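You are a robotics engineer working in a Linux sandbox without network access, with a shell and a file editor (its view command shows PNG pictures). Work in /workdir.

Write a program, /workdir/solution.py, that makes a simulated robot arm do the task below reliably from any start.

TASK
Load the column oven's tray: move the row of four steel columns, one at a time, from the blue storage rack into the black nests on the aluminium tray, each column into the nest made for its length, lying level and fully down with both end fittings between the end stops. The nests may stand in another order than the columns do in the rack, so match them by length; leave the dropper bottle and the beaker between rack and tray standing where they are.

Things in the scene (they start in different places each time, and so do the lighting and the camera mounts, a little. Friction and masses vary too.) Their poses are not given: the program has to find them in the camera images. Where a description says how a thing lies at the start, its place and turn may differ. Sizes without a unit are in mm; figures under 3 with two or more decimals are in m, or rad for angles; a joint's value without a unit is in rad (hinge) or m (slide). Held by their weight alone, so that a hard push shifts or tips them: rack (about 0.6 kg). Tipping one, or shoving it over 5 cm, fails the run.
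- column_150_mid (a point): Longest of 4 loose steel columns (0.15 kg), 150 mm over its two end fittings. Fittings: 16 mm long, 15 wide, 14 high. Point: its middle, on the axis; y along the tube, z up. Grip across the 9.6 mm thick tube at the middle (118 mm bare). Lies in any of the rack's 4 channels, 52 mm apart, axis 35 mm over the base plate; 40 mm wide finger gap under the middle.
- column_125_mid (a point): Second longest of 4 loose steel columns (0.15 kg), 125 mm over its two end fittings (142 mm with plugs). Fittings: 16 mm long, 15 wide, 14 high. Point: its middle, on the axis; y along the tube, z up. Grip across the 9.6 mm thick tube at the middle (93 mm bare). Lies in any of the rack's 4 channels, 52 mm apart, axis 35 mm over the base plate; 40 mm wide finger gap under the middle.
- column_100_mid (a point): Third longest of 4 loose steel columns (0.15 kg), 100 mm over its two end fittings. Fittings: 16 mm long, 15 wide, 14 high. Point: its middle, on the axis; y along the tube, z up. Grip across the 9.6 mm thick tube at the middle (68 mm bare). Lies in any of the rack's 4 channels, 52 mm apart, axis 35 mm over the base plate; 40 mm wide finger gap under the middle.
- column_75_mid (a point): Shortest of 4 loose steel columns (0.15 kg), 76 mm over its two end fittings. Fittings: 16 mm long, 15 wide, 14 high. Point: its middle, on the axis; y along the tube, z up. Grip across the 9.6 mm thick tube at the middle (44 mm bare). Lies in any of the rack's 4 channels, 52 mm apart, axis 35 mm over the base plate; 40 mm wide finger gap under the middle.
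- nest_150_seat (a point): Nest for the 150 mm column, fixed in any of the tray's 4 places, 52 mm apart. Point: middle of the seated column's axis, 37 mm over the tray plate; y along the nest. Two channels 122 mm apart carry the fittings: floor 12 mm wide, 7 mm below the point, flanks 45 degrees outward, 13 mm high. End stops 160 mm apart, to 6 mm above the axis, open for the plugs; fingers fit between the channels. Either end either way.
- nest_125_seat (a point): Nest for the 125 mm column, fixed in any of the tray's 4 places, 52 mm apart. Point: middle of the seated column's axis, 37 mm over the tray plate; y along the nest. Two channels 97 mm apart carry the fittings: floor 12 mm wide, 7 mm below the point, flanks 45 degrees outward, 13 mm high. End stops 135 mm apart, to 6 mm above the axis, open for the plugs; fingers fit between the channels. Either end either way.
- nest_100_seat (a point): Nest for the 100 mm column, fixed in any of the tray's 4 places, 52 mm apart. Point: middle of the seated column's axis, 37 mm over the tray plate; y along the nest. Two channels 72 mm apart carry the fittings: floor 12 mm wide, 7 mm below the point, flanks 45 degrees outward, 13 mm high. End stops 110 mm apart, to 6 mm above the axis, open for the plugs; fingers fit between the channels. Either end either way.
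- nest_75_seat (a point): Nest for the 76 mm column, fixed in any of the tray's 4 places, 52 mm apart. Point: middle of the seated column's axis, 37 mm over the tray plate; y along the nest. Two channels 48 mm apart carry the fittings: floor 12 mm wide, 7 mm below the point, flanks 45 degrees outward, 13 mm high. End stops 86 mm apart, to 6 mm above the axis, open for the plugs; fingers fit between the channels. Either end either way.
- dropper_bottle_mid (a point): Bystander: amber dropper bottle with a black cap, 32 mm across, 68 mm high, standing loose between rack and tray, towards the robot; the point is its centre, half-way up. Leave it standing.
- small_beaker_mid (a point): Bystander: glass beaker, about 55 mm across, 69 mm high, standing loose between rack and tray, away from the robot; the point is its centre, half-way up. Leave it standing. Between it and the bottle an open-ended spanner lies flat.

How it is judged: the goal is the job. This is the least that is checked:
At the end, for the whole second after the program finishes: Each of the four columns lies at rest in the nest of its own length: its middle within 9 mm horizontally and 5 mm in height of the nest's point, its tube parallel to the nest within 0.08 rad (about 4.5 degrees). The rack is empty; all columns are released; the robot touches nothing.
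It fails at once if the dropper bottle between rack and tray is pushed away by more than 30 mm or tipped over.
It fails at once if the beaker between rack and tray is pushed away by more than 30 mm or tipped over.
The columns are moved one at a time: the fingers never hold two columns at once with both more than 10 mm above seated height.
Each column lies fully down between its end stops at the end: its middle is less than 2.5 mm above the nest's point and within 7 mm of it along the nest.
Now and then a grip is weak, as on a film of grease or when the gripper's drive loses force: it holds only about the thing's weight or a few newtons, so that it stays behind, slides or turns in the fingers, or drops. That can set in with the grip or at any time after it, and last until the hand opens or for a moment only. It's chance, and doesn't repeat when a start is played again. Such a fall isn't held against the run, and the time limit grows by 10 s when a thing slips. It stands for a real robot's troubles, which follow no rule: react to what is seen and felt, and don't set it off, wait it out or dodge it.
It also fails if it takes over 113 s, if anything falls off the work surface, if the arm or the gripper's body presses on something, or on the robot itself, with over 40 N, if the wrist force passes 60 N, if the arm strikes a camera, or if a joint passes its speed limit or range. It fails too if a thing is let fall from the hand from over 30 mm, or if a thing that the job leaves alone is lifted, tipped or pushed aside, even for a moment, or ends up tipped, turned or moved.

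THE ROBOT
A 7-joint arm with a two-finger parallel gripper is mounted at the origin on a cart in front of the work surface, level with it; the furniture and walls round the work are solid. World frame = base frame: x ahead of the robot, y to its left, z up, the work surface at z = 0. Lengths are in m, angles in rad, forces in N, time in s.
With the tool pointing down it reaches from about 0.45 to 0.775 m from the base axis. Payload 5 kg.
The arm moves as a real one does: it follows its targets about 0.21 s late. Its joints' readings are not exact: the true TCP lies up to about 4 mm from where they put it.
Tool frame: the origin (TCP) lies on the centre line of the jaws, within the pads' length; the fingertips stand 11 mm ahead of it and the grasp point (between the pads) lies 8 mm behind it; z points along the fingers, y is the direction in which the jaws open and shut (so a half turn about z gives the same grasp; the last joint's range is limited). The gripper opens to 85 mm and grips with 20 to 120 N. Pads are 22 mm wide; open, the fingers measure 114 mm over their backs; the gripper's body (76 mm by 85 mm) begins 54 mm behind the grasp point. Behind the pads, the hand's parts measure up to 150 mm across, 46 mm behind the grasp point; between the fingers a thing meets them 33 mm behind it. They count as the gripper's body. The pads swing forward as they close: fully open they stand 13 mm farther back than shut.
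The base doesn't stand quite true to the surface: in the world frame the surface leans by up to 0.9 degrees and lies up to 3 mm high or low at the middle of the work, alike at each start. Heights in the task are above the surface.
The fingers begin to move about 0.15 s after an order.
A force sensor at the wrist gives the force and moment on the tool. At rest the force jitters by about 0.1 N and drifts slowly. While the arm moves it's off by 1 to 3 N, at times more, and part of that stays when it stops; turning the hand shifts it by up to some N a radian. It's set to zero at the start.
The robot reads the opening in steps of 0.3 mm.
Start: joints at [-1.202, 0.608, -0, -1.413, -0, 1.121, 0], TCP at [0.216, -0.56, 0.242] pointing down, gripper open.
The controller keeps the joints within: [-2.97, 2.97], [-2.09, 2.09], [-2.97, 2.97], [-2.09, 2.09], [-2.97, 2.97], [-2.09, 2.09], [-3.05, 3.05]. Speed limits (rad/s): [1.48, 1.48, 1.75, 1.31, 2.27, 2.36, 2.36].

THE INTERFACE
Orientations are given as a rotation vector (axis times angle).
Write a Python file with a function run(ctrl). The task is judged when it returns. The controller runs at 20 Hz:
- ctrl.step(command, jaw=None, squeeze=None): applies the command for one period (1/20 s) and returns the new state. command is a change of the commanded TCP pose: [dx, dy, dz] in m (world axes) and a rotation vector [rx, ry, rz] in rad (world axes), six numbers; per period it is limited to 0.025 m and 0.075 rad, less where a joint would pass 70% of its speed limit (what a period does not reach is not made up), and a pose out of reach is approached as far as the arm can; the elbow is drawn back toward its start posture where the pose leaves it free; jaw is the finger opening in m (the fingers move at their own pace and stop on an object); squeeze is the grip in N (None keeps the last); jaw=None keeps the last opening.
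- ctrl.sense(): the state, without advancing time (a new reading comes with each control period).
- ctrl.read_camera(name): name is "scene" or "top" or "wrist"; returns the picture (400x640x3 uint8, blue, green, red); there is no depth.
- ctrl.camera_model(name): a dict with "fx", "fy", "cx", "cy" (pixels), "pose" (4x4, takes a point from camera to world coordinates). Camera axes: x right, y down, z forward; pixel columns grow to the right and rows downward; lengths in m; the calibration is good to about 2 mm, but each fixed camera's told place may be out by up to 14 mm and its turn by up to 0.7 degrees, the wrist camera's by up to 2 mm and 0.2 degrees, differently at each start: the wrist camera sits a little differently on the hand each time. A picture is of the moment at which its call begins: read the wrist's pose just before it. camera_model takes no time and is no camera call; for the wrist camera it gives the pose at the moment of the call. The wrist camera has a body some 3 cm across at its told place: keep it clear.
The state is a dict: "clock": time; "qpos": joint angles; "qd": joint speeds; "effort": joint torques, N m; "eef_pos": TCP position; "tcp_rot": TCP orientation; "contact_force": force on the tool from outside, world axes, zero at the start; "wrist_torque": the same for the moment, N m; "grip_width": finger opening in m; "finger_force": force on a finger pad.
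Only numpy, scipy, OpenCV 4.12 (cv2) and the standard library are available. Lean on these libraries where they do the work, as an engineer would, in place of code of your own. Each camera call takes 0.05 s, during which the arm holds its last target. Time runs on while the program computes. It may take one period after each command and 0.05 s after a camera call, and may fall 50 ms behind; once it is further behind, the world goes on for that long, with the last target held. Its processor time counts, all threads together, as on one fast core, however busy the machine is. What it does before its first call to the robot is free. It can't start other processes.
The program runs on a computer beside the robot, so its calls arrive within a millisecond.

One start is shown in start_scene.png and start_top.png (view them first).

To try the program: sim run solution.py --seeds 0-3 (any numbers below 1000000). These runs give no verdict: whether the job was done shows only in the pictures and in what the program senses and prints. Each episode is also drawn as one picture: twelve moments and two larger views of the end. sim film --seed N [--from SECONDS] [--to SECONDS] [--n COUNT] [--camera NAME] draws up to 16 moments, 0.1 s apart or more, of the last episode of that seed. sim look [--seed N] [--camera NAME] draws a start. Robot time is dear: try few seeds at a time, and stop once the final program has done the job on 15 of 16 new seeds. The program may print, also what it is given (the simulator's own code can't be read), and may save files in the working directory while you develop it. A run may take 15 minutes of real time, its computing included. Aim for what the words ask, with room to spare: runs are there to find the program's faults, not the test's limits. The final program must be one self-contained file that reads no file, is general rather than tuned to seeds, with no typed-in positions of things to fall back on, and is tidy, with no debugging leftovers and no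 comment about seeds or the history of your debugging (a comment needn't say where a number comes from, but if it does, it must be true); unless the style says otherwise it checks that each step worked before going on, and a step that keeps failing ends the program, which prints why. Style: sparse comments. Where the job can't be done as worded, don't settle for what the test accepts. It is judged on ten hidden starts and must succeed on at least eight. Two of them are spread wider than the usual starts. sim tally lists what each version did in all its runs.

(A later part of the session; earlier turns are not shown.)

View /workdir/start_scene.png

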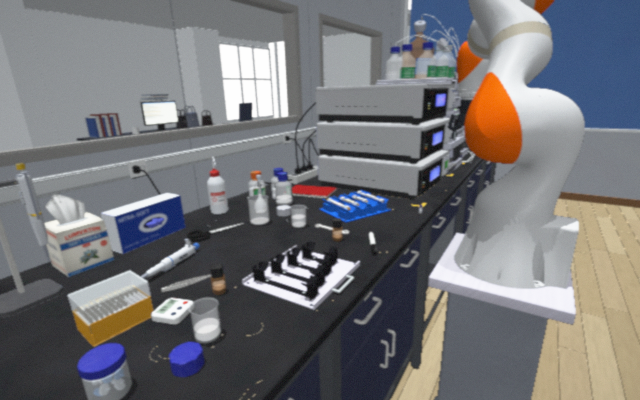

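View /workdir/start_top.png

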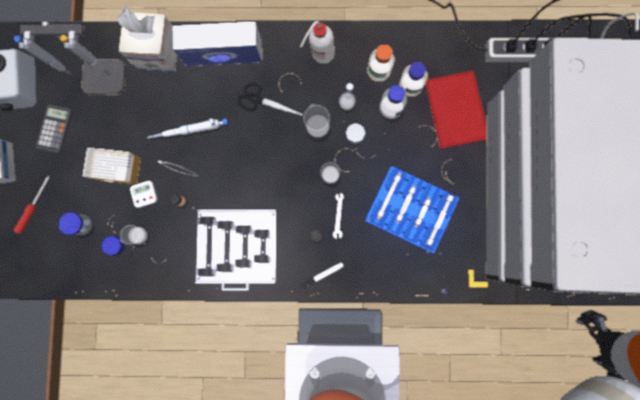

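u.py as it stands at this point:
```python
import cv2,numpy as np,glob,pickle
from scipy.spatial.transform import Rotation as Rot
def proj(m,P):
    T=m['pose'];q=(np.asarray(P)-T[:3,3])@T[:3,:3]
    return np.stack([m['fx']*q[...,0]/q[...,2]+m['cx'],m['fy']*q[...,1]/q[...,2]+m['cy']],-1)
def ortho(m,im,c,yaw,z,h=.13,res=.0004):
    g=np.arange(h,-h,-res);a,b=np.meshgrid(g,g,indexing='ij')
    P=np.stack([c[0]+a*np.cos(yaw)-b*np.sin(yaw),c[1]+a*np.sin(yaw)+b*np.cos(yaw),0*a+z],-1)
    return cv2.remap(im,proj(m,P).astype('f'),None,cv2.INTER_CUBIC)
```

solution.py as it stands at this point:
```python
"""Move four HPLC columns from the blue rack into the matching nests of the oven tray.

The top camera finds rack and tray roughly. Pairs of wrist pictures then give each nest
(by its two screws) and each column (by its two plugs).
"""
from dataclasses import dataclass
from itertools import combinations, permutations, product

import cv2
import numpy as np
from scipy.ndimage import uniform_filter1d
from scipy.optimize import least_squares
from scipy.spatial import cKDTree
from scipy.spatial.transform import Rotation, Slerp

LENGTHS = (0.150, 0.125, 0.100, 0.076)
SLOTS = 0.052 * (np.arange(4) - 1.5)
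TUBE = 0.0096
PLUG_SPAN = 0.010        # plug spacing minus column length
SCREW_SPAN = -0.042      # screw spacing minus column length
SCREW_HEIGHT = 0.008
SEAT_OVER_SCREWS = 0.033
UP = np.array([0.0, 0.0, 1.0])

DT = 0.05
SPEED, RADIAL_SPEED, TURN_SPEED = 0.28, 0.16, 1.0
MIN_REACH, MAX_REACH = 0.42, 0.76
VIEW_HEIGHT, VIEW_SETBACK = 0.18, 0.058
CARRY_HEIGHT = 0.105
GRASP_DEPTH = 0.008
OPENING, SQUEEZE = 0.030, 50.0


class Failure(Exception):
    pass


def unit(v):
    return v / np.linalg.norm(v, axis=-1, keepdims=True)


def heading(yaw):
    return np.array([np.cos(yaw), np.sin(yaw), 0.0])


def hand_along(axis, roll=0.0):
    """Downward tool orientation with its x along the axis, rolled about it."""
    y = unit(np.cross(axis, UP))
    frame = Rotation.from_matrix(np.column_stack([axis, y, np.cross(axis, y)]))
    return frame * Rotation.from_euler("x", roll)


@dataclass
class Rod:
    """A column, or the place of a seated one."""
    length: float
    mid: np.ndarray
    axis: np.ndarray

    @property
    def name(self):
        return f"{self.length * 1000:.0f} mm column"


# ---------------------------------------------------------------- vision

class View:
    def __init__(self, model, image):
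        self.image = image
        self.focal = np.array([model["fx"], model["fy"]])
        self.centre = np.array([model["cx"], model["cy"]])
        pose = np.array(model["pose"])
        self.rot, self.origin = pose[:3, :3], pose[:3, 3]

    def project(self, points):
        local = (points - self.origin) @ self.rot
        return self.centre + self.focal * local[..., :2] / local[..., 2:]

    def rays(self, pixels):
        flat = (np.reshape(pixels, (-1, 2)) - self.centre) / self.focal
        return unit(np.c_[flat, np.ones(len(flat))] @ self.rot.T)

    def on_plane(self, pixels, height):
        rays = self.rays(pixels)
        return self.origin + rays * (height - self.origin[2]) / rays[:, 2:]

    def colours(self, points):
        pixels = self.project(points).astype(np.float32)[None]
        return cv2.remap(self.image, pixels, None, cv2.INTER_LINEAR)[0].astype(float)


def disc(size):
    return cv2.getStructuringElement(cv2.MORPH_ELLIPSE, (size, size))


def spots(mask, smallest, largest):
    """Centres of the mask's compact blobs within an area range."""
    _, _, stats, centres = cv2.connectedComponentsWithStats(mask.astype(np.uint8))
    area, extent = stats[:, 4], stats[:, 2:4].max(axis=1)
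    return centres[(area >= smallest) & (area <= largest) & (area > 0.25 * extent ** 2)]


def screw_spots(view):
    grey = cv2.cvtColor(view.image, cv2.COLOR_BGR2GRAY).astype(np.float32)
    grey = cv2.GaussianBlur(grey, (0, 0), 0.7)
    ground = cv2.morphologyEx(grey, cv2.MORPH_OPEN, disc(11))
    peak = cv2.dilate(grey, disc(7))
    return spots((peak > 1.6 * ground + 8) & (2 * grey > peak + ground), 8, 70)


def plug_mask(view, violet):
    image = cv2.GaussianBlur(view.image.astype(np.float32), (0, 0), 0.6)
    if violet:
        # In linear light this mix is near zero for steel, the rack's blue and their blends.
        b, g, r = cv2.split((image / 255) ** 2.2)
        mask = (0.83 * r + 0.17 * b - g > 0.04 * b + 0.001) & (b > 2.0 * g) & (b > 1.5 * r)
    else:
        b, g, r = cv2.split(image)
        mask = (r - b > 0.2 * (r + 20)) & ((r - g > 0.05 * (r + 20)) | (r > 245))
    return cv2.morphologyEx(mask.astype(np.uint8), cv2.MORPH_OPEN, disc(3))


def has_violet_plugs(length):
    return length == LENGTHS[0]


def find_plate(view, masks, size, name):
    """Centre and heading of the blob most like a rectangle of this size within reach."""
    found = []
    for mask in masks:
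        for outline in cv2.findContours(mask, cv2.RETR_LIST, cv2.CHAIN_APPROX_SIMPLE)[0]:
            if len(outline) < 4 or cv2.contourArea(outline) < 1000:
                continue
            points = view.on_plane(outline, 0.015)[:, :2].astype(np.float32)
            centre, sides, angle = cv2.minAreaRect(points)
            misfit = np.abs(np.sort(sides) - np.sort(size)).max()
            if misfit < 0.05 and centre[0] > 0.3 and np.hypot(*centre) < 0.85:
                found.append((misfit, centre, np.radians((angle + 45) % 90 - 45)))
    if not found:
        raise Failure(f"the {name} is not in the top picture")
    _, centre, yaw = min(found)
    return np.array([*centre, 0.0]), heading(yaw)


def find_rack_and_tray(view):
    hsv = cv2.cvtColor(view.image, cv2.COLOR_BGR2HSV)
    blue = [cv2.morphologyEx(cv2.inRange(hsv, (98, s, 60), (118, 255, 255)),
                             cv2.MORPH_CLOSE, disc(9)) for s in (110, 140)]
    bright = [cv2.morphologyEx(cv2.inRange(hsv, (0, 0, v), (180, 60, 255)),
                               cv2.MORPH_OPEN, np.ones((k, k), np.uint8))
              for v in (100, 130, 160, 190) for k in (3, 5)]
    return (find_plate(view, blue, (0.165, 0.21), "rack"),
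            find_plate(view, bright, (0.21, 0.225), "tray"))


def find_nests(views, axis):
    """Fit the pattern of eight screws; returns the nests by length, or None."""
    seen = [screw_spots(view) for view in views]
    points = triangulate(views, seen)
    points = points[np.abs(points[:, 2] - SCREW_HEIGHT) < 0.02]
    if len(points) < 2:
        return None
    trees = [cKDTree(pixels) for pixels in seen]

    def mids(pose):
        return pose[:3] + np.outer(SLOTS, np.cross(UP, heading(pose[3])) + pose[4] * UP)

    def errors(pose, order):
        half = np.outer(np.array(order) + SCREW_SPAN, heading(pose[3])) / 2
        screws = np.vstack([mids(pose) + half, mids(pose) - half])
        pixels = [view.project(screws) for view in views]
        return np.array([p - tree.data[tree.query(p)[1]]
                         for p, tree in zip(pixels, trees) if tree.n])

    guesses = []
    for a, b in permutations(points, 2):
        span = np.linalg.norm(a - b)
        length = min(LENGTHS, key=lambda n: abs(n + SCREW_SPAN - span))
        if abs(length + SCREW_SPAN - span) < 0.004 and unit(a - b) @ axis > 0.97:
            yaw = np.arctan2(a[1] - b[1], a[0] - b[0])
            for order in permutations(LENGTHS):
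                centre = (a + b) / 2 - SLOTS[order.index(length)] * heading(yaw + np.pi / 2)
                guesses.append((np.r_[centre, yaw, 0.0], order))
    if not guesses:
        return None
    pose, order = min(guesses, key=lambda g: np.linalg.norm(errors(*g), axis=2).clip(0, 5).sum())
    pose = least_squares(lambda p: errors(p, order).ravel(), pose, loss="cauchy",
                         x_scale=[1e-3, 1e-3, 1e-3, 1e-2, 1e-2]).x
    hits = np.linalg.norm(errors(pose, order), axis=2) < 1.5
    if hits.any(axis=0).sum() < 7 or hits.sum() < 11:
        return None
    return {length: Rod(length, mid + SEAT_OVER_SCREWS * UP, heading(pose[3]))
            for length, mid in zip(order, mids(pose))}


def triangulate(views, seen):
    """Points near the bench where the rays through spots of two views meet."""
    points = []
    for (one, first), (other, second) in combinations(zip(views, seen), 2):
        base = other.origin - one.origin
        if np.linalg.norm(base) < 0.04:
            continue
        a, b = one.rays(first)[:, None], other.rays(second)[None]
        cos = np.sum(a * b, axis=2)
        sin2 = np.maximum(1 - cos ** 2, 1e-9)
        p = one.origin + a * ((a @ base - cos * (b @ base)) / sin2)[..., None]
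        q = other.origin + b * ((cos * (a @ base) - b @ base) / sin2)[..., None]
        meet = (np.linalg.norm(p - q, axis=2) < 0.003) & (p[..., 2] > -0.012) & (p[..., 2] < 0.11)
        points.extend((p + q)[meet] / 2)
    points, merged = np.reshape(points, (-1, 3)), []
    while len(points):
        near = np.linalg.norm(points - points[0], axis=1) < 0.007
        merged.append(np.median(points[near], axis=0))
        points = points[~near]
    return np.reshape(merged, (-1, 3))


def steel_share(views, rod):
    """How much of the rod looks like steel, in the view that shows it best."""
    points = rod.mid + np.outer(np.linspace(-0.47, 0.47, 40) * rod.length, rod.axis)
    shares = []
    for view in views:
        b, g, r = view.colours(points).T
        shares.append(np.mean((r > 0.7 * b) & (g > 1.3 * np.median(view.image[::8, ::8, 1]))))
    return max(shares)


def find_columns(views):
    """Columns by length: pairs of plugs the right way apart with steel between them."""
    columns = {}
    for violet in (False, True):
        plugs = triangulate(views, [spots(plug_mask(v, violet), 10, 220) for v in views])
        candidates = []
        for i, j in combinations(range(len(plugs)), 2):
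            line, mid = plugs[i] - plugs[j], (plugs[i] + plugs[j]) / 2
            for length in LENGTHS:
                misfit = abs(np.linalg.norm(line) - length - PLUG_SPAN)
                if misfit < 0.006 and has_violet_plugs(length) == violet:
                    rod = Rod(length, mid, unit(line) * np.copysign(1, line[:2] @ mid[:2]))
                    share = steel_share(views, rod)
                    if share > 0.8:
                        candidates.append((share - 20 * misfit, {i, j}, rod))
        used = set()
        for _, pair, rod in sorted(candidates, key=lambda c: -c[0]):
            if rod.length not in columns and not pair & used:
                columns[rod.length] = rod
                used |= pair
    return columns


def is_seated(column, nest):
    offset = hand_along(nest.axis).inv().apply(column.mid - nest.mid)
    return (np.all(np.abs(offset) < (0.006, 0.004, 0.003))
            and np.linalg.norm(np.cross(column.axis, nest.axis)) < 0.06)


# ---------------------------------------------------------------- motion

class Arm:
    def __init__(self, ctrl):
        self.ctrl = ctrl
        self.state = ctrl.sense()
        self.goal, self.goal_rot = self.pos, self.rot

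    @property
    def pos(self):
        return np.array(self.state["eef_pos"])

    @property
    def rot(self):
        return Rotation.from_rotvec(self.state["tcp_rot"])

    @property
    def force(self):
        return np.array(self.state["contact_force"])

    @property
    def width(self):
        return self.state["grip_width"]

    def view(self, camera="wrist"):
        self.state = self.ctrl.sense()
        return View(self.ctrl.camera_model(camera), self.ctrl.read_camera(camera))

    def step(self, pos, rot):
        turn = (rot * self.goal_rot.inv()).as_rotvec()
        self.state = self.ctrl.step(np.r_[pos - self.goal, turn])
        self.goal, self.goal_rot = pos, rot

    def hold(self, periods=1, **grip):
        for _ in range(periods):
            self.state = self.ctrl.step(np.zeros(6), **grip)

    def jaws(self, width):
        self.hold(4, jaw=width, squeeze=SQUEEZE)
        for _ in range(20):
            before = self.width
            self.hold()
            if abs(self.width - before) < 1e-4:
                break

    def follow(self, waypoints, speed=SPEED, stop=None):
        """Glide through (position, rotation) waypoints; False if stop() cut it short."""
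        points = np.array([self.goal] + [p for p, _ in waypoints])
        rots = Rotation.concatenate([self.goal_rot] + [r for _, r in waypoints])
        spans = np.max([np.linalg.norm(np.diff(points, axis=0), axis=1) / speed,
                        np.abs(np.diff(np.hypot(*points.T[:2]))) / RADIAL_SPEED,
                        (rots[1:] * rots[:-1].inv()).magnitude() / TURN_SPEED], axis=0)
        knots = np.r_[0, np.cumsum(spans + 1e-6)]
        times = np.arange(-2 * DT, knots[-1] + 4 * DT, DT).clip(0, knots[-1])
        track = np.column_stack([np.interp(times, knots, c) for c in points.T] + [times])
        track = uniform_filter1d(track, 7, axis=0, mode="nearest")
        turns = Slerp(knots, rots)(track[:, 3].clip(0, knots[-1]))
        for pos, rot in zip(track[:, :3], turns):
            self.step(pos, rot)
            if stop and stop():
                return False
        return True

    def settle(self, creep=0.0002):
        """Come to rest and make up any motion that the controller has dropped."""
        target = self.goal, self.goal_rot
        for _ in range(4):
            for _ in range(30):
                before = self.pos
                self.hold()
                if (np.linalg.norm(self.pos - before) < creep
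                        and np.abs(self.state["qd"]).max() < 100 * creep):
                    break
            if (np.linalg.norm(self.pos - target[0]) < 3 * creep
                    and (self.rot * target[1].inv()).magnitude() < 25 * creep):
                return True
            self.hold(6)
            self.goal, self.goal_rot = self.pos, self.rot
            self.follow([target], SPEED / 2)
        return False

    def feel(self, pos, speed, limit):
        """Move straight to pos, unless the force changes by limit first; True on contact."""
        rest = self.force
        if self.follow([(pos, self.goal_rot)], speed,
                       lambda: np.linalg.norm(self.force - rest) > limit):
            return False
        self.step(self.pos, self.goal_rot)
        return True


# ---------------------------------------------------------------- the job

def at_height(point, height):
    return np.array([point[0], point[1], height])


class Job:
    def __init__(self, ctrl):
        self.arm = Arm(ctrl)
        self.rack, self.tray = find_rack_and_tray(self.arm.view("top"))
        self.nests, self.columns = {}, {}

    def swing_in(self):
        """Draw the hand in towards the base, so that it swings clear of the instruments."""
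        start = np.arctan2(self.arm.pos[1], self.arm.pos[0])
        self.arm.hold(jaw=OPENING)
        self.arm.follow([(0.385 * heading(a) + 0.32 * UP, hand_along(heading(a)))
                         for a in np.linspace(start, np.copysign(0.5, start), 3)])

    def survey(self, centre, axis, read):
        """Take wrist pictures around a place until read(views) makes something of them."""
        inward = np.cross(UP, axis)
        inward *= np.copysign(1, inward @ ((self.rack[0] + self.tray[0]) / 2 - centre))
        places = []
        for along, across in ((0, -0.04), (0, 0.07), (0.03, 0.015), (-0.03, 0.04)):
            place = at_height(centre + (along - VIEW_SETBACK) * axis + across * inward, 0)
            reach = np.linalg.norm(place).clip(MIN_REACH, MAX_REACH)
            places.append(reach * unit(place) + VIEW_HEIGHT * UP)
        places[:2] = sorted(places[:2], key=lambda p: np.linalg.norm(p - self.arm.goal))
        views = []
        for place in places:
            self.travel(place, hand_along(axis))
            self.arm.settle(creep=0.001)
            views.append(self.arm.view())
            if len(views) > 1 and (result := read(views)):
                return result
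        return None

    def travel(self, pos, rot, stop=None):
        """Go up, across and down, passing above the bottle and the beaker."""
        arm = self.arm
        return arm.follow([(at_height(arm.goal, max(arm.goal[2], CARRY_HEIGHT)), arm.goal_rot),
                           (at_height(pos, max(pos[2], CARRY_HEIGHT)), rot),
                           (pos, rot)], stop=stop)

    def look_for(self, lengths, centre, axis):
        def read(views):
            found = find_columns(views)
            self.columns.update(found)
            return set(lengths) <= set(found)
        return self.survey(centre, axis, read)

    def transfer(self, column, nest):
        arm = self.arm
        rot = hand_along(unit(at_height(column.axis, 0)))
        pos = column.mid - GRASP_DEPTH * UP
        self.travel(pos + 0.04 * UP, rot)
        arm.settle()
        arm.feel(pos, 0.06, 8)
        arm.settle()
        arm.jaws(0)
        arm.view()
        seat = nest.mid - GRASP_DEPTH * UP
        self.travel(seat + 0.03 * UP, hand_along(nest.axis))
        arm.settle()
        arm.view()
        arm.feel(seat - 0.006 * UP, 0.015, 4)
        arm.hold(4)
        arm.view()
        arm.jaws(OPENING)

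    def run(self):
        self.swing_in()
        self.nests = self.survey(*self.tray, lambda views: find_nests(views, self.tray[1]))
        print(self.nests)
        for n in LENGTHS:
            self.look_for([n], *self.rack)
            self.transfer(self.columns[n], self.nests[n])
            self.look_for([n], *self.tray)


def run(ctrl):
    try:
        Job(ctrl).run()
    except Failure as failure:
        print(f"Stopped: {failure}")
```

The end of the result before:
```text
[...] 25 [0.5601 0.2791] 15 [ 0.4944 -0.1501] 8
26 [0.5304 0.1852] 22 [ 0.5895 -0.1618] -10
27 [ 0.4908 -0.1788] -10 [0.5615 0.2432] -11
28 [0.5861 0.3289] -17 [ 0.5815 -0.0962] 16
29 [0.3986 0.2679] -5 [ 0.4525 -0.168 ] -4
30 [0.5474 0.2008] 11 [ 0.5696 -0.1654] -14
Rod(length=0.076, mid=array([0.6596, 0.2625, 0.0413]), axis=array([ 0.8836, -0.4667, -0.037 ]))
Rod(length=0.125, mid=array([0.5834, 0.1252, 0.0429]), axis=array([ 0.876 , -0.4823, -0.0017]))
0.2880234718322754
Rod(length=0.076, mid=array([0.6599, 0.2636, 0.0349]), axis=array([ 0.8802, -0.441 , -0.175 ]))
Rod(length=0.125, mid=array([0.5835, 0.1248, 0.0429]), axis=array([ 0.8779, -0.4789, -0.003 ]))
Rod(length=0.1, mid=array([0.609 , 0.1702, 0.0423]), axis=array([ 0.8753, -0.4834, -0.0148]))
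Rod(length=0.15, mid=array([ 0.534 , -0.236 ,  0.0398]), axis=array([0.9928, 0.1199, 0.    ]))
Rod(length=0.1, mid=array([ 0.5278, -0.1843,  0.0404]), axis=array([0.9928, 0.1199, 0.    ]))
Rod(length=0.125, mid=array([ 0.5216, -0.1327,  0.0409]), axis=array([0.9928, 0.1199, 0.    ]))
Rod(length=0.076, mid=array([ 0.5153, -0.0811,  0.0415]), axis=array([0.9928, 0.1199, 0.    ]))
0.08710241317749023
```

```bash
cd /workdir; python3 -c "
from u import *
import solution as S,time
np.set_printoptions(precision=4,suppress=True,linewidth=150)
d=pickle.load(open(sorted(glob.glob('d/p1*'))[-1],'rb'))
V=[S.View(x[1],x[2]) for x in d];O=[]
for v in V[1:5]:
    im=v.image.copy();im[S.plug_mask(v,1)>0]=(0,255,0);im[S.plug_mask(v,0)>0]=(0,0,255);O.append(im)
cv2.imwrite('d/m.png',cv2.resize(np.vstack([np.hstack(O[:2]),np.hstack(O[2:])]),None,fx=1.5,fy=1.5))
t=time.time();S.find_columns(V[3:5]);print(time.time()-t)
"
```

View /workdir/d/m.png

```text
0.07885432243347168
```

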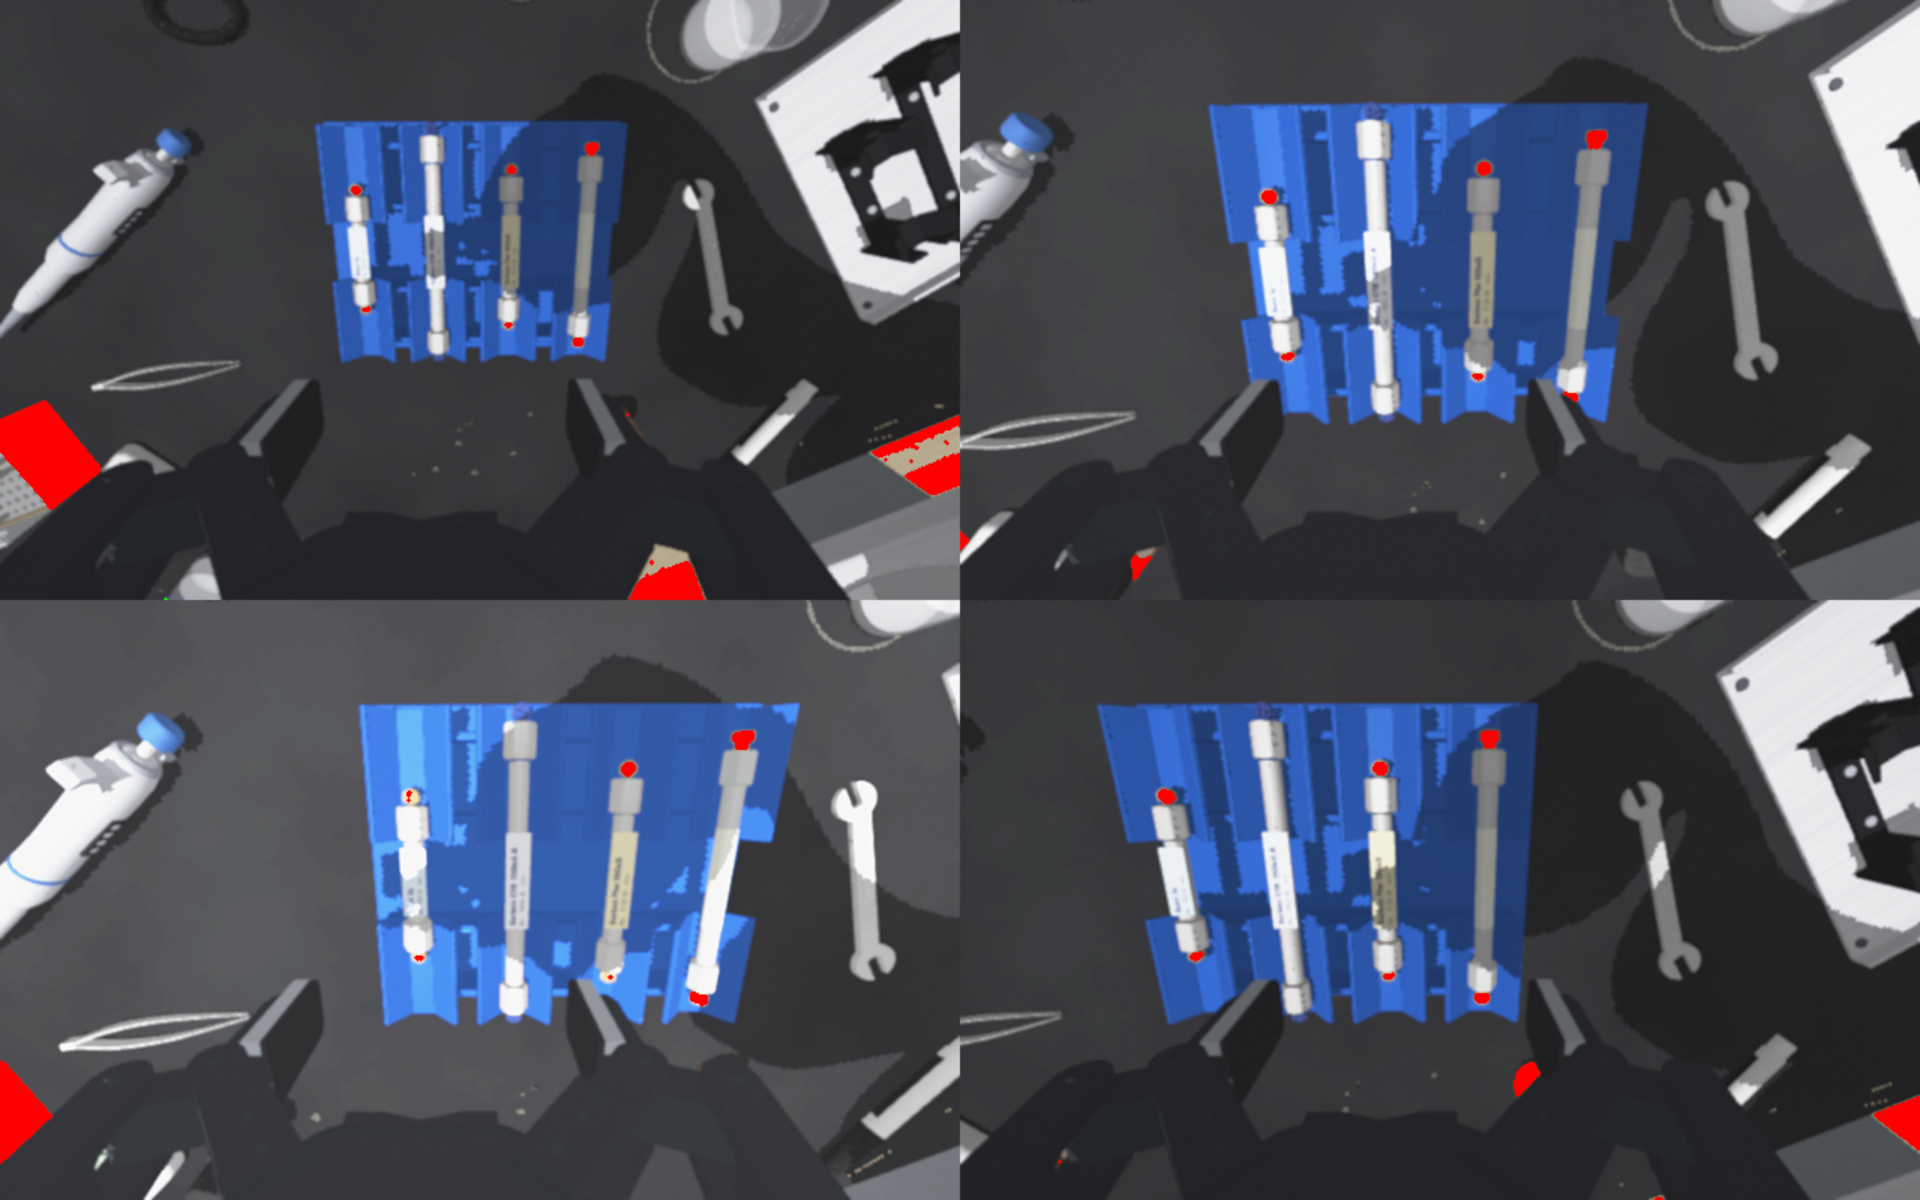

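```bash
cd /workdir; (cat solution.py; cat <<'E'
def run(ctrl):
    j=Job(ctrl); j.swing_in()
    print(j.survey(*j.tray,lambda v:find_nests(v,j.tray[1])),j.arm.state['clock'])
    j.survey(*j.rack,lambda v:True)
E
cat wrap.txt) > p2.py; time sim run p2.py --seeds 13,20,23,29
```

```text
seed 13: ran (11.0 s)
  peaks (forces smoothed over 0.04 s; joint_speed as a share of its limit): {'wrist_N': 1.64, 'joint_speed': 0.39}
  printed:
    {0.15: Rod(length=0.15, mid=array([0.5836, 0.1617, 0.0442]), axis=array([ 0.9593, -0.2825,  0.    ])), 0.125: Rod(length=0.125, mid=array([0.5982, 0.2116, 0.0439]), axis=array([ 0.9593, -0.2825,  0.    ])), 0.1: Rod(length=0.1, mid=array([0.6129, 0.2615, 0.0437]), axis=array([ 0.9593, -0.2825,  0.    ])), 0.076: Rod(length=0.076, mid=array([0.6276, 0.3114, 0.0434]), axis=array([ 0.9593, -0.2825,  0.    ]))} 6.35
    d/r_692448.pkl
seed 20: ran (11.2 s)
  peaks (forces smoothed over 0.04 s; joint_speed as a share of its limit): {'wrist_N': 1.64, 'joint_speed': 0.37}
  printed:
    {0.1: Rod(length=0.1, mid=array([0.5926, 0.1775, 0.0436]), axis=array([0.9652, 0.2615, 0.    ])), 0.15: Rod(length=0.15, mid=array([0.579 , 0.2277, 0.0436]), axis=array([0.9652, 0.2615, 0.    ])), 0.125: Rod(length=0.125, mid=array([0.5654, 0.2779, 0.0437]), axis=array([0.9652, 0.2615, 0.    ])), 0.076: Rod(length=0.076, mid=array([0.5518, 0.3281, 0.0437]), axis=array([0.9652, 0.2615, 0.    ]))} 6.75
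    d/r_245440.pkl
seed 23: ran (10.35 s)
  peaks (forces smoothed over 0.04 s; joint_speed as a share of its limit): {'wrist_N': 1.64, 'joint_speed': 0.4}
  printed:
    {0.076: Rod(length=0.076, mid=array([ 0.5344, -0.3305,  0.0404]), axis=array([ 0.9859, -0.1671,  0.    ])), 0.1: Rod(length=0.1, mid=array([ 0.5431, -0.2792,  0.0405]), axis=array([ 0.9859, -0.1671,  0.    ])), 0.15: Rod(length=0.15, mid=array([ 0.5518, -0.228 ,  0.0407]), axis=array([ 0.9859, -0.1671,  0.    ])), 0.125: Rod(length=0.125, mid=array([ 0.5605, -0.1767,  0.0408]), axis=array([ 0.9859, -0.1671,  0.    ]))} 5.35
    d/r_749638.pkl
seed 29: ran (9.9 s)
  peaks (forces smoothed over 0.04 s; joint_speed as a share of its limit): {'wrist_N': 1.64, 'joint_speed': 0.44}
  printed:
    {0.076: Rod(length=0.076, mid=array([ 0.4455, -0.2637,  0.0398]), axis=array([ 0.9973, -0.0736,  0.    ])), 0.15: Rod(length=0.15, mid=array([ 0.4493, -0.2119,  0.0401]), axis=array([ 0.9973, -0.0736,  0.    ])), 0.125: Rod(length=0.125, mid=array([ 0.4531, -0.16  ,  0.0404]), axis=array([ 0.9973, -0.0736,  0.    ])), 0.1: Rod(length=0.1, mid=array([ 0.457 , -0.1081,  0.0407]), axis=array([ 0.9973, -0.0736,  0.    ]))} 5.0
    d/r_954334.pkl
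seed 13 drawn, picture: /workdir/pics/film_6_13.png
seed 20 drawn, picture: /workdir/pics/film_6_20.png
seed 23 drawn, picture: /workdir/pics/film_6_23.png
seed 29 drawn, picture: /workdir/pics/film_6_29.png
4 run

real	0m53.973s
user	0m0.032s
sys	0m0.013s
```

```bash
cd /workdir; python3 -c "
from u import *
O=[]
for f in (692448,245440,749638,954334):
    S,V=pickle.load(open('d/r_%d.pkl'%f,'rb'));print(len(V));O.append(np.hstack([v[2][:300] for v in V[-3:]]))
cv2.imwrite('d/m.png',np.vstack(O))"
```

View /workdir/d/m.png

```text
5
5
5
5
```

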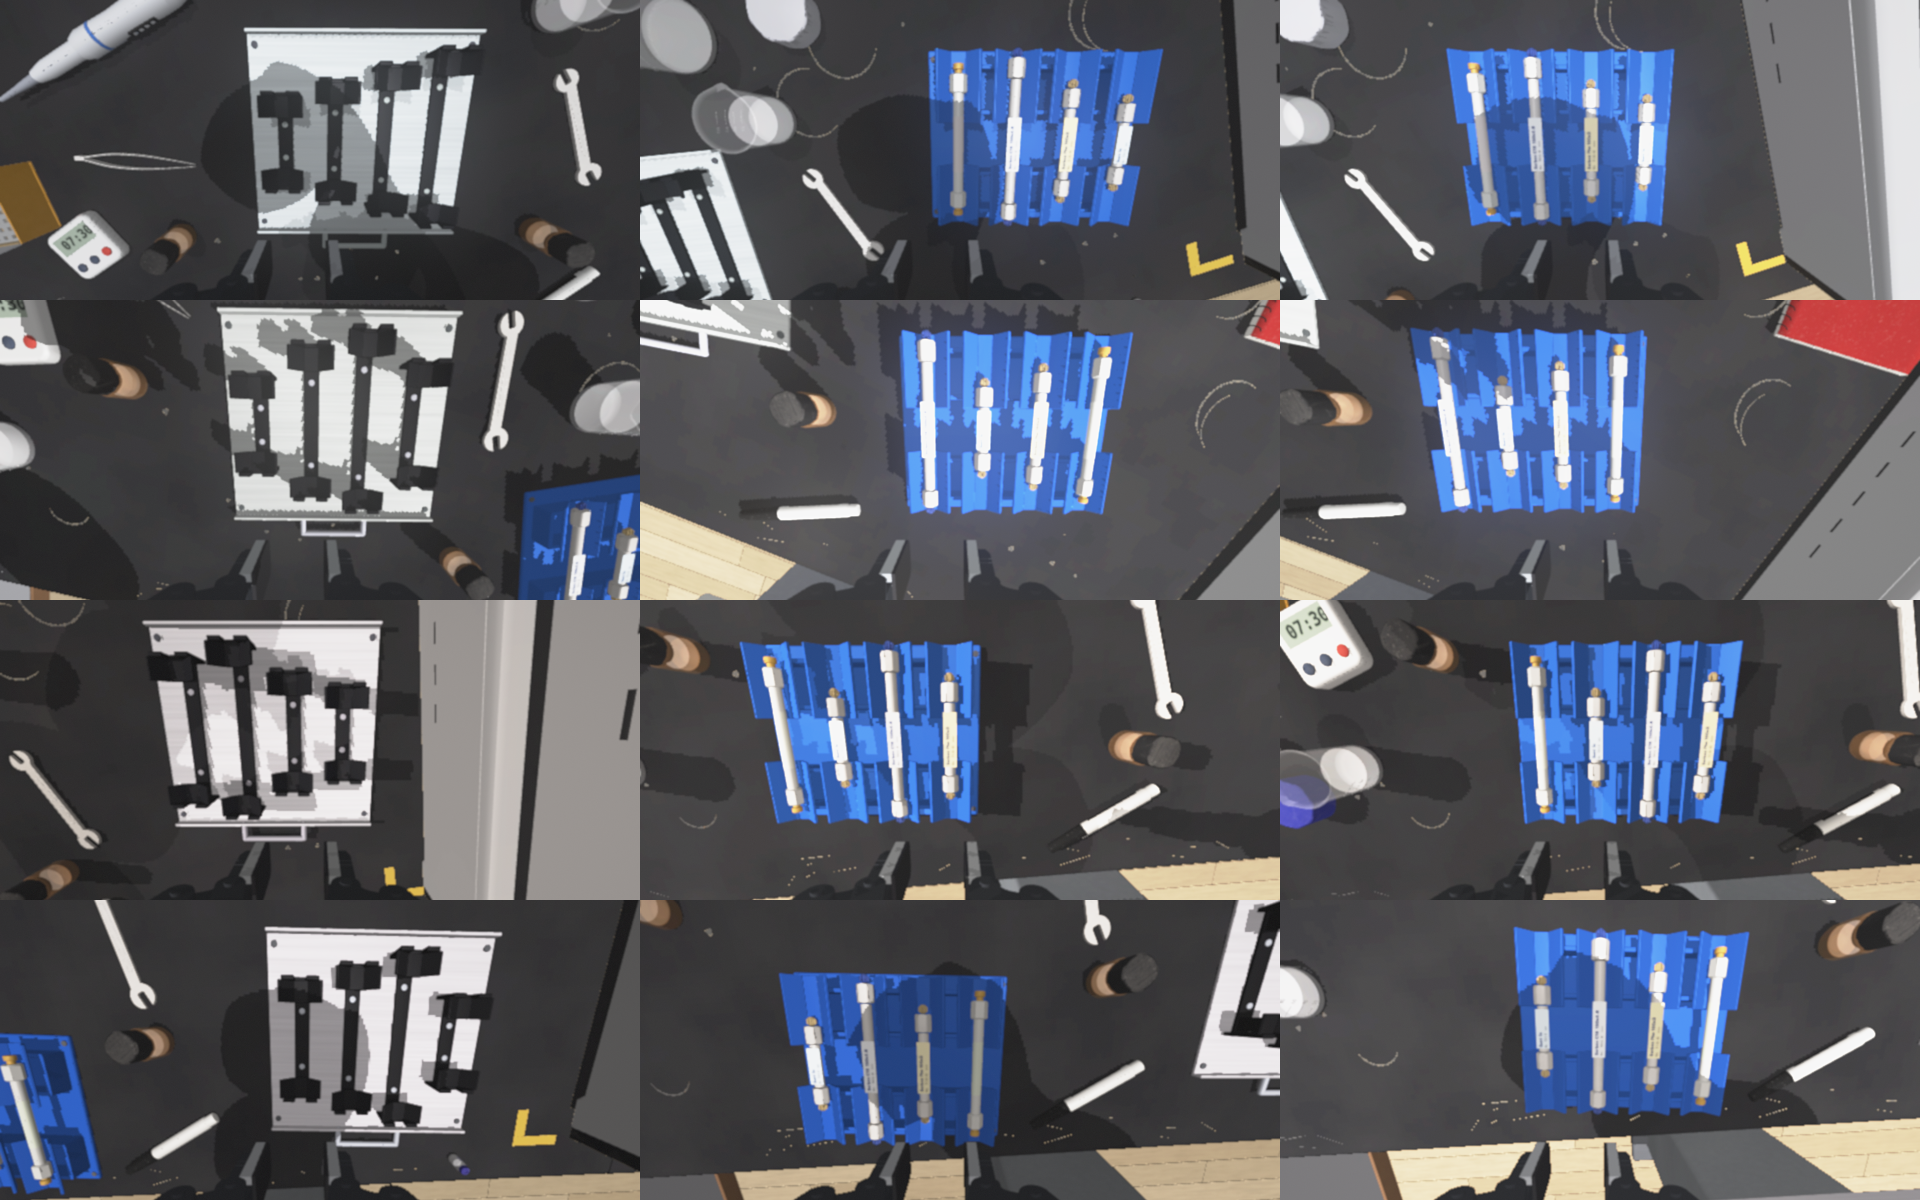

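```bash
cd /workdir; cat > ed.py <<'E'
def cut(s,a,b,new):
    i=s.index(a);j=s.index(b,i+1) if b else len(s);return s[:i]+new+s[j:]
def rep(s,a,b):
    assert s.count(a)==1,(a,s.count(a));return s.replace(a,b)
E
cat > e1.py <<'E'
from ed import *
s=open('solution.py').read()
s=rep(s,"from itertools import combinations, permutations, product","from functools import cached_property, lru_cache\nfrom itertools import combinations, permutations, product")
s=rep(s,"PLUG_SPAN = 0.010        # plug spacing minus column length","FITTING = 0.016\nPLUG = 0.0085")
s=cut(s,"    def colours(","def disc",'''    def sample(self, layer, points):
        pixels = self.project(points).astype(np.float32)
        values = cv2.remap(layer, pixels.reshape(-1, *pixels.shape[-2:]), None, cv2.INTER_CUBIC)
        return values.reshape(points.shape[:-1])

    @cached_property
    def channels(self):
        return cv2.split(cv2.GaussianBlur(self.image.astype(np.float32), (0, 0), 0.5))

    @cached_property
    def steel(self):
        """0..1: brighter than the bench and not blue."""
        b, _, r = self.channels
        bench = np.percentile(r[:240][(r > 0.7 * b)[:240] & (r[:240] < 115)], 60)
        return cv2.GaussianBlur(ramp(r / bench, 1.2, 1.7) * ramp(r / (b + 1), 0.55, 0.85),
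                                (0, 0), 0.9)

    @cached_property
    def amber(self):
        b, _, r = self.channels
        return ramp((r - b) / (r + 20), 0.08, 0.24)

    @cached_property
    def violet(self):
        b, g, r = self.channels
        return ramp((b - g) / (b + 20), 0.1, 0.3) * ramp(r / (g + 1), 0.62, 0.8)


def ramp(values, low, high):
    return np.clip((values - low) / (high - low), 0, 1)


''')
s=cut(s,"def plug_mask","def find_plate",'''def plug_spots(layer):
    return spots(cv2.morphologyEx((layer > 0.5).astype(np.uint8), cv2.MORPH_OPEN, disc(3)), 10, 200)


def fitting_spots(view):
    depth = cv2.distanceTransform((view.steel > 0.5).astype(np.uint8), cv2.DIST_L2, 5)
    depth = cv2.GaussianBlur(depth, (0, 0), 1.5)
    return spots((depth == cv2.dilate(depth, disc(11))) & (depth > 4.8) & (depth < 11), 1, 9)


def has_violet_plugs(length):
    return length == LENGTHS[0]


def plug_layer(view, length):
    return view.violet if has_violet_plugs(length) else view.amber


''')
s=cut(s,"def steel_share","def is_seated",'''@lru_cache(maxsize=None)
def outline(length, pitch):
    """Grid over a column's side view: along, across, expected steel layer, weight."""
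    half = length / 2
    along, across = (g.ravel() for g in np.meshgrid(*(
        np.linspace(-e, e, 2 * round(e / pitch) + 1) for e in (half + 0.012, 0.0105))))
    out, side = np.abs(along) - half, np.abs(across)
    inside = np.maximum(np.minimum(TUBE / 2 - side, -out),
                        np.minimum(0.0075 - side, FITTING / 2 - np.abs(out + FITTING / 2)))
    if not has_violet_plugs(length):
        inside = np.maximum(inside, np.minimum(0.004 - side, PLUG - out))
    weight = np.where(out > -FITTING - 0.004, 1.0, 0.5)
    label_edge = (np.abs(along) < 0.028) & (out < -FITTING) & (side > 0.003) & (side < 0.009)
    return tuple(a[~label_edge] for a in (along, across, ramp(inside, -0.002, 0.001), weight))


def outline_errors(views, length, mids, axes, pitch):
    along, across, expected, weight = outline(length, pitch)
    mids, axes = mids[..., None, :], axes[..., None, :]
    errors = []
    for view in views:
        sides = unit(np.cross(axes, mids - view.origin))
        points = mids + along[:, None] * axes + across[:, None] * sides
        errors.append(weight * (view.sample(view.steel, points) - expected))
    return np.concatenate(errors, axis=-1)


def plug_colour(views, length, mids, axes):
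    """How much each end looks like the right plug, by view."""
    ends = mids[..., None, :] + np.array([[-0.5], [0.5]]) * (length + 0.010) * axes[..., None, :]
    return np.array([view.sample(plug_layer(view, length), ends) for view in views]).clip(0, 1)


def mismatch(views, length, mids, axes):
    """Steel missing counts more than steel in excess, which may be the tray behind it."""
    errors = outline_errors(views, length, mids, axes, 0.003)
    shape = np.mean(np.where(errors < 0, 8, 1) * errors ** 2, axis=-1)
    return shape + 0.4 * (1 - plug_colour(views, length, mids, axes).mean(axis=(0, -1)))


def refine(views, rod):
    frame = hand_along(rod.axis).as_matrix()

    def moved(x):
        return rod.mid + frame @ x[:3] / 1000, unit(rod.axis + frame[:, 1:] @ x[3:] / 60)

    def errors(x):
        return outline_errors(views, rod.length, *x, 0.0015)

    def slopes(x):
        trials = [moved(x + dx) for dx in np.vstack([np.eye(5), -np.eye(5)]) * 0.4]
        values = errors([np.array(part) for part in zip(*trials)])
        return (values[:5] - values[5:]).T / 0.8

    fit = least_squares(lambda x: errors(moved(x)), np.zeros(5), slopes, method="lm",
                        ftol=1e-3, max_nfev=10)
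    return Rod(rod.length, *moved(fit.x))


def find_columns(views):
    """Columns by length: outlines fitted between pairs of plugs or fittings."""
    fittings = triangulate(views, [fitting_spots(view) for view in views])
    found = []
    for length in LENGTHS:
        plugs = triangulate(views, [plug_spots(plug_layer(view, length)) for view in views])
        ends = np.vstack([plugs, fittings])
        arms = np.repeat([length + PLUG, length - FITTING], [len(plugs), len(fittings)]) / 2
        i, j = np.triu_indices(len(ends), 1)
        lines = ends[i] - ends[j]
        fits = np.abs(np.linalg.norm(lines, axis=1) - arms[i] - arms[j]) < 0.007
        if not fits.any():
            continue
        mids = (ends[j] + lines * (arms[j] / (arms[i] + arms[j]))[:, None])[fits]
        axes = unit(lines[fits])
        costs = mismatch(views, length, mids, axes)
        for k in np.argsort(costs)[:2]:
            if costs[k] < 0.7:
                rod = refine(views, Rod(length, mids[k], axes[k]))
                rod.axis *= np.copysign(1, rod.axis[0])
                found.append((mismatch(views, length, rod.mid, rod.axis), rod))
    columns = {}
    for cost, rod in sorted(found, key=lambda f: f[0]):
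        if DEBUG: print('   ', round(cost, 3), rod.length, rod.mid, rod.axis)
        taken = any(np.linalg.norm(np.cross(rod.mid - c.mid, c.axis)) < 0.005
                    and np.linalg.norm(rod.mid - c.mid) < 0.05 and abs(rod.axis @ c.axis) > 0.99
                    for c in columns.values())
        if cost < 0.4 and rod.length not in columns and not taken:
            columns[rod.length] = rod
    return columns


''')
s=rep(s,"class Failure","DEBUG = 1\nclass Failure")
s=s.replace("for outline in cv2","for contour in cv2").replace("len(outline) < 4 or cv2.contourArea(outline)","cv2.contourArea(contour)").replace("on_plane(outline","on_plane(contour")
open('solution.py','w').write(s)
E
python3 e1.py; cat > a3.py <<'E'
from u import *
import solution as S,time
np.set_printoptions(precision=4,suppress=True,linewidth=150)
O=[]
for f in (692448,245440,749638,954334):
    _,V=pickle.load(open('d/r_%d.pkl'%f,'rb'));V=[S.View(x[1],x[2]) for x in V]
    for k in (1,3):
        t=time.process_time();c=S.find_columns(V[k:k+2]);print(f,k,list(c),time.process_time()-t)
    O.append(np.hstack([V[4].steel,V[4].amber,V[4].violet])[:280]*255)
d=pickle.load(open(sorted(glob.glob('d/p1*'))[-1],'rb'));print(list(S.find_columns([S.View(x[1],x[2]) for x in d[3:5]])))
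cv2.imwrite('d/m.png',np.vstack(O))
E
python3 a3.py
```

```text
    0.564 0.076 [0.5246 0.2182 0.069 ] [0.4796 0.3102 0.8208]
    0.728 0.1 [0.5638 0.5007 0.0132] [ 0.0377  0.9915 -0.1245]
692448 1 [] 0.387482495
    0.057 0.125 [ 0.583  -0.1473  0.0402] [ 0.9258 -0.378  -0.0066]
    0.057 0.125 [ 0.583  -0.1473  0.0402] [ 0.9258 -0.3779 -0.0068]
    0.069 0.15 [ 0.5635 -0.1955  0.0407] [ 0.9258 -0.3778 -0.0127]
    0.069 0.15 [ 0.5635 -0.1955  0.0407] [ 0.9258 -0.3778 -0.0126]
    0.098 0.1 [ 0.5437 -0.2435  0.0392] [ 0.9266 -0.3761  0.0063]
    0.098 0.1 [ 0.5438 -0.2435  0.0392] [ 0.9265 -0.3763  0.0047]
    0.153 0.076 [ 0.5239 -0.2914  0.0394] [ 0.9312 -0.3624  0.0391]
    0.153 0.076 [ 0.524  -0.2914  0.0394] [ 0.9312 -0.3623  0.0401]
692448 3 [0.125, 0.15, 0.1, 0.076] 0.4889107880000001
    0.12 0.15 [ 0.4935 -0.0411  0.0438] [ 0.9128  0.4074 -0.0299]
    0.123 0.15 [ 0.4935 -0.0411  0.0438] [ 0.9128  0.4072 -0.0304]
    0.149 0.076 [ 0.516  -0.0882  0.0428] [0.8916 0.4521 0.0275]
    0.15 0.076 [ 0.516  -0.0881  0.0429] [0.8907 0.4537 0.0284]
245440 1 [0.15, 0.076] 0.22181991199999995
    0.047 0.125 [ 0.5609 -0.1817  0.0401] [ 0.9047  0.4261 -0.0023]
    0.047 0.125 [ 0.5609 -0.1817  0.0402] [ 0.9046  0.4263 -0.0009]
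    0.06 0.1 [ 0.5388 -0.1349  0.0393] [0.9043 0.4268 0.0059]
    0.06 0.1 [ 0.5388 -0.1349  0.0393] [0.9043 0.4268 0.0057]
    0.062 0.15 [ 0.4951 -0.0414  0.0423] [ 0.9038  0.4278 -0.0084]
    0.062 0.15 [ 0.4951 -0.0414  0.0424] [ 0.9039  0.4277 -0.0079]
    0.143 0.076 [ 0.5165 -0.0879  0.0391] [0.9052 0.4246 0.0181]
    0.143 0.076 [ 0.5165 -0.0879  0.0391] [0.9053 0.4243 0.0206]
245440 3 [0.125, 0.1, 0.15, 0.076] 0.3364141789999997
    0.594 0.125 [ 0.4854 -0.1638  0.0501] [ 0.2213 -0.3761  0.8998]
    0.637 0.1 [ 0.4712 -0.1747  0.0237] [ 0.1201  0.8968 -0.4259]
    0.651 0.076 [ 0.481  -0.201   0.0688] [0.449  0.4675 0.7615]
749638 1 [] 0.2607914570000003
    0.034 0.15 [0.4577 0.2694 0.0448] [ 0.995  -0.099  -0.0098]
    0.034 0.15 [0.4577 0.2694 0.0448] [ 0.995  -0.0991 -0.0099]
    0.049 0.125 [0.4679 0.373  0.0439] [ 0.9954 -0.0947 -0.0127]
    0.05 0.125 [0.468  0.373  0.0439] [ 0.9954 -0.0944 -0.0136]
    0.055 0.1 [0.4524 0.2178 0.0435] [ 0.9952 -0.098   0.0058]
    0.055 0.1 [0.4524 0.2178 0.0436] [ 0.9952 -0.0978  0.0067]
    0.084 0.076 [0.4624 0.3215 0.0418] [ 0.9942 -0.1045  0.0244]
    0.084 0.076 [0.4625 0.3215 0.0418] [ 0.9943 -0.1042  0.0229]
749638 3 [0.15, 0.125, 0.1, 0.076] 0.38566840000000013
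    0.206 0.1 [ 0.3458 -0.3547  0.0516] [0.366  0.6115 0.7015]
    0.235 0.1 [ 0.3461 -0.3427  0.0496] [0.409  0.3636 0.837 ]
    0.443 0.076 [0.3536 0.0366 0.0119] [ 0.4708 -0.8754 -0.1096]
    0.675 0.076 [ 0.3778 -0.1866  0.0697] [0.3997 0.591  0.7007]
954334 1 [0.1] 0.2712404839999998
    0.051 0.125 [0.3897 0.1771 0.0435] [ 0.9959 -0.0906 -0.0026]
    0.051 0.125 [0.3897 0.1771 0.0435] [ 0.9959 -0.0904 -0.0021]
    0.059 0.15 [0.3991 0.2802 0.0441] [ 0.996  -0.0881 -0.0134]
    0.06 0.15 [0.3992 0.2802 0.0442] [ 0.996  -0.0879 -0.0147]
    0.072 0.1 [0.3942 0.2287 0.0419] [ 0.9958 -0.09    0.016 ]
    0.072 0.1 [0.3942 0.2287 0.042 ] [ 0.9958 -0.09    0.0144]
    0.118 0.076 [0.4032 0.3328 0.0411] [ 0.9936 -0.1035  0.0442]
    0.118 0.076 [0.4033 0.3328 0.0411] [ 0.9941 -0.1017  0.0385]
954334 3 [0.125, 0.15, 0.1, 0.076] 0.2358430939999998
    0.088 0.125 [0.5839 0.125  0.0427] [ 0.873  -0.4874 -0.0174]
    0.088 0.125 [0.5839 0.125  0.0428] [ 0.8731 -0.4872 -0.0166]
    0.092 0.15 [0.6342 0.2159 0.0432] [ 0.8761 -0.4813 -0.0271]
    0.093 0.15 [0.6342 0.2159 0.0432] [ 0.8762 -0.4813 -0.0273]
    0.101 0.1 [0.6088 0.1704 0.0414] [ 0.8757 -0.4828  0.0017]
    0.102 0.1 [0.6088 0.1704 0.0415] [ 0.8758 -0.4827  0.0035]
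    0.144 0.076 [0.6591 0.2624 0.0416] [ 0.8703 -0.4919  0.026 ]
    0.145 0.076 [0.6591 0.2623 0.0418] [ 0.8701 -0.4922  0.028 ]
[0.125, 0.15, 0.1, 0.076]
[ WARN:0@3.978] global loadsave.cpp:1063 imwrite_ Unsupported depth image for selected encoder is fallbacked to CV_8U.
```

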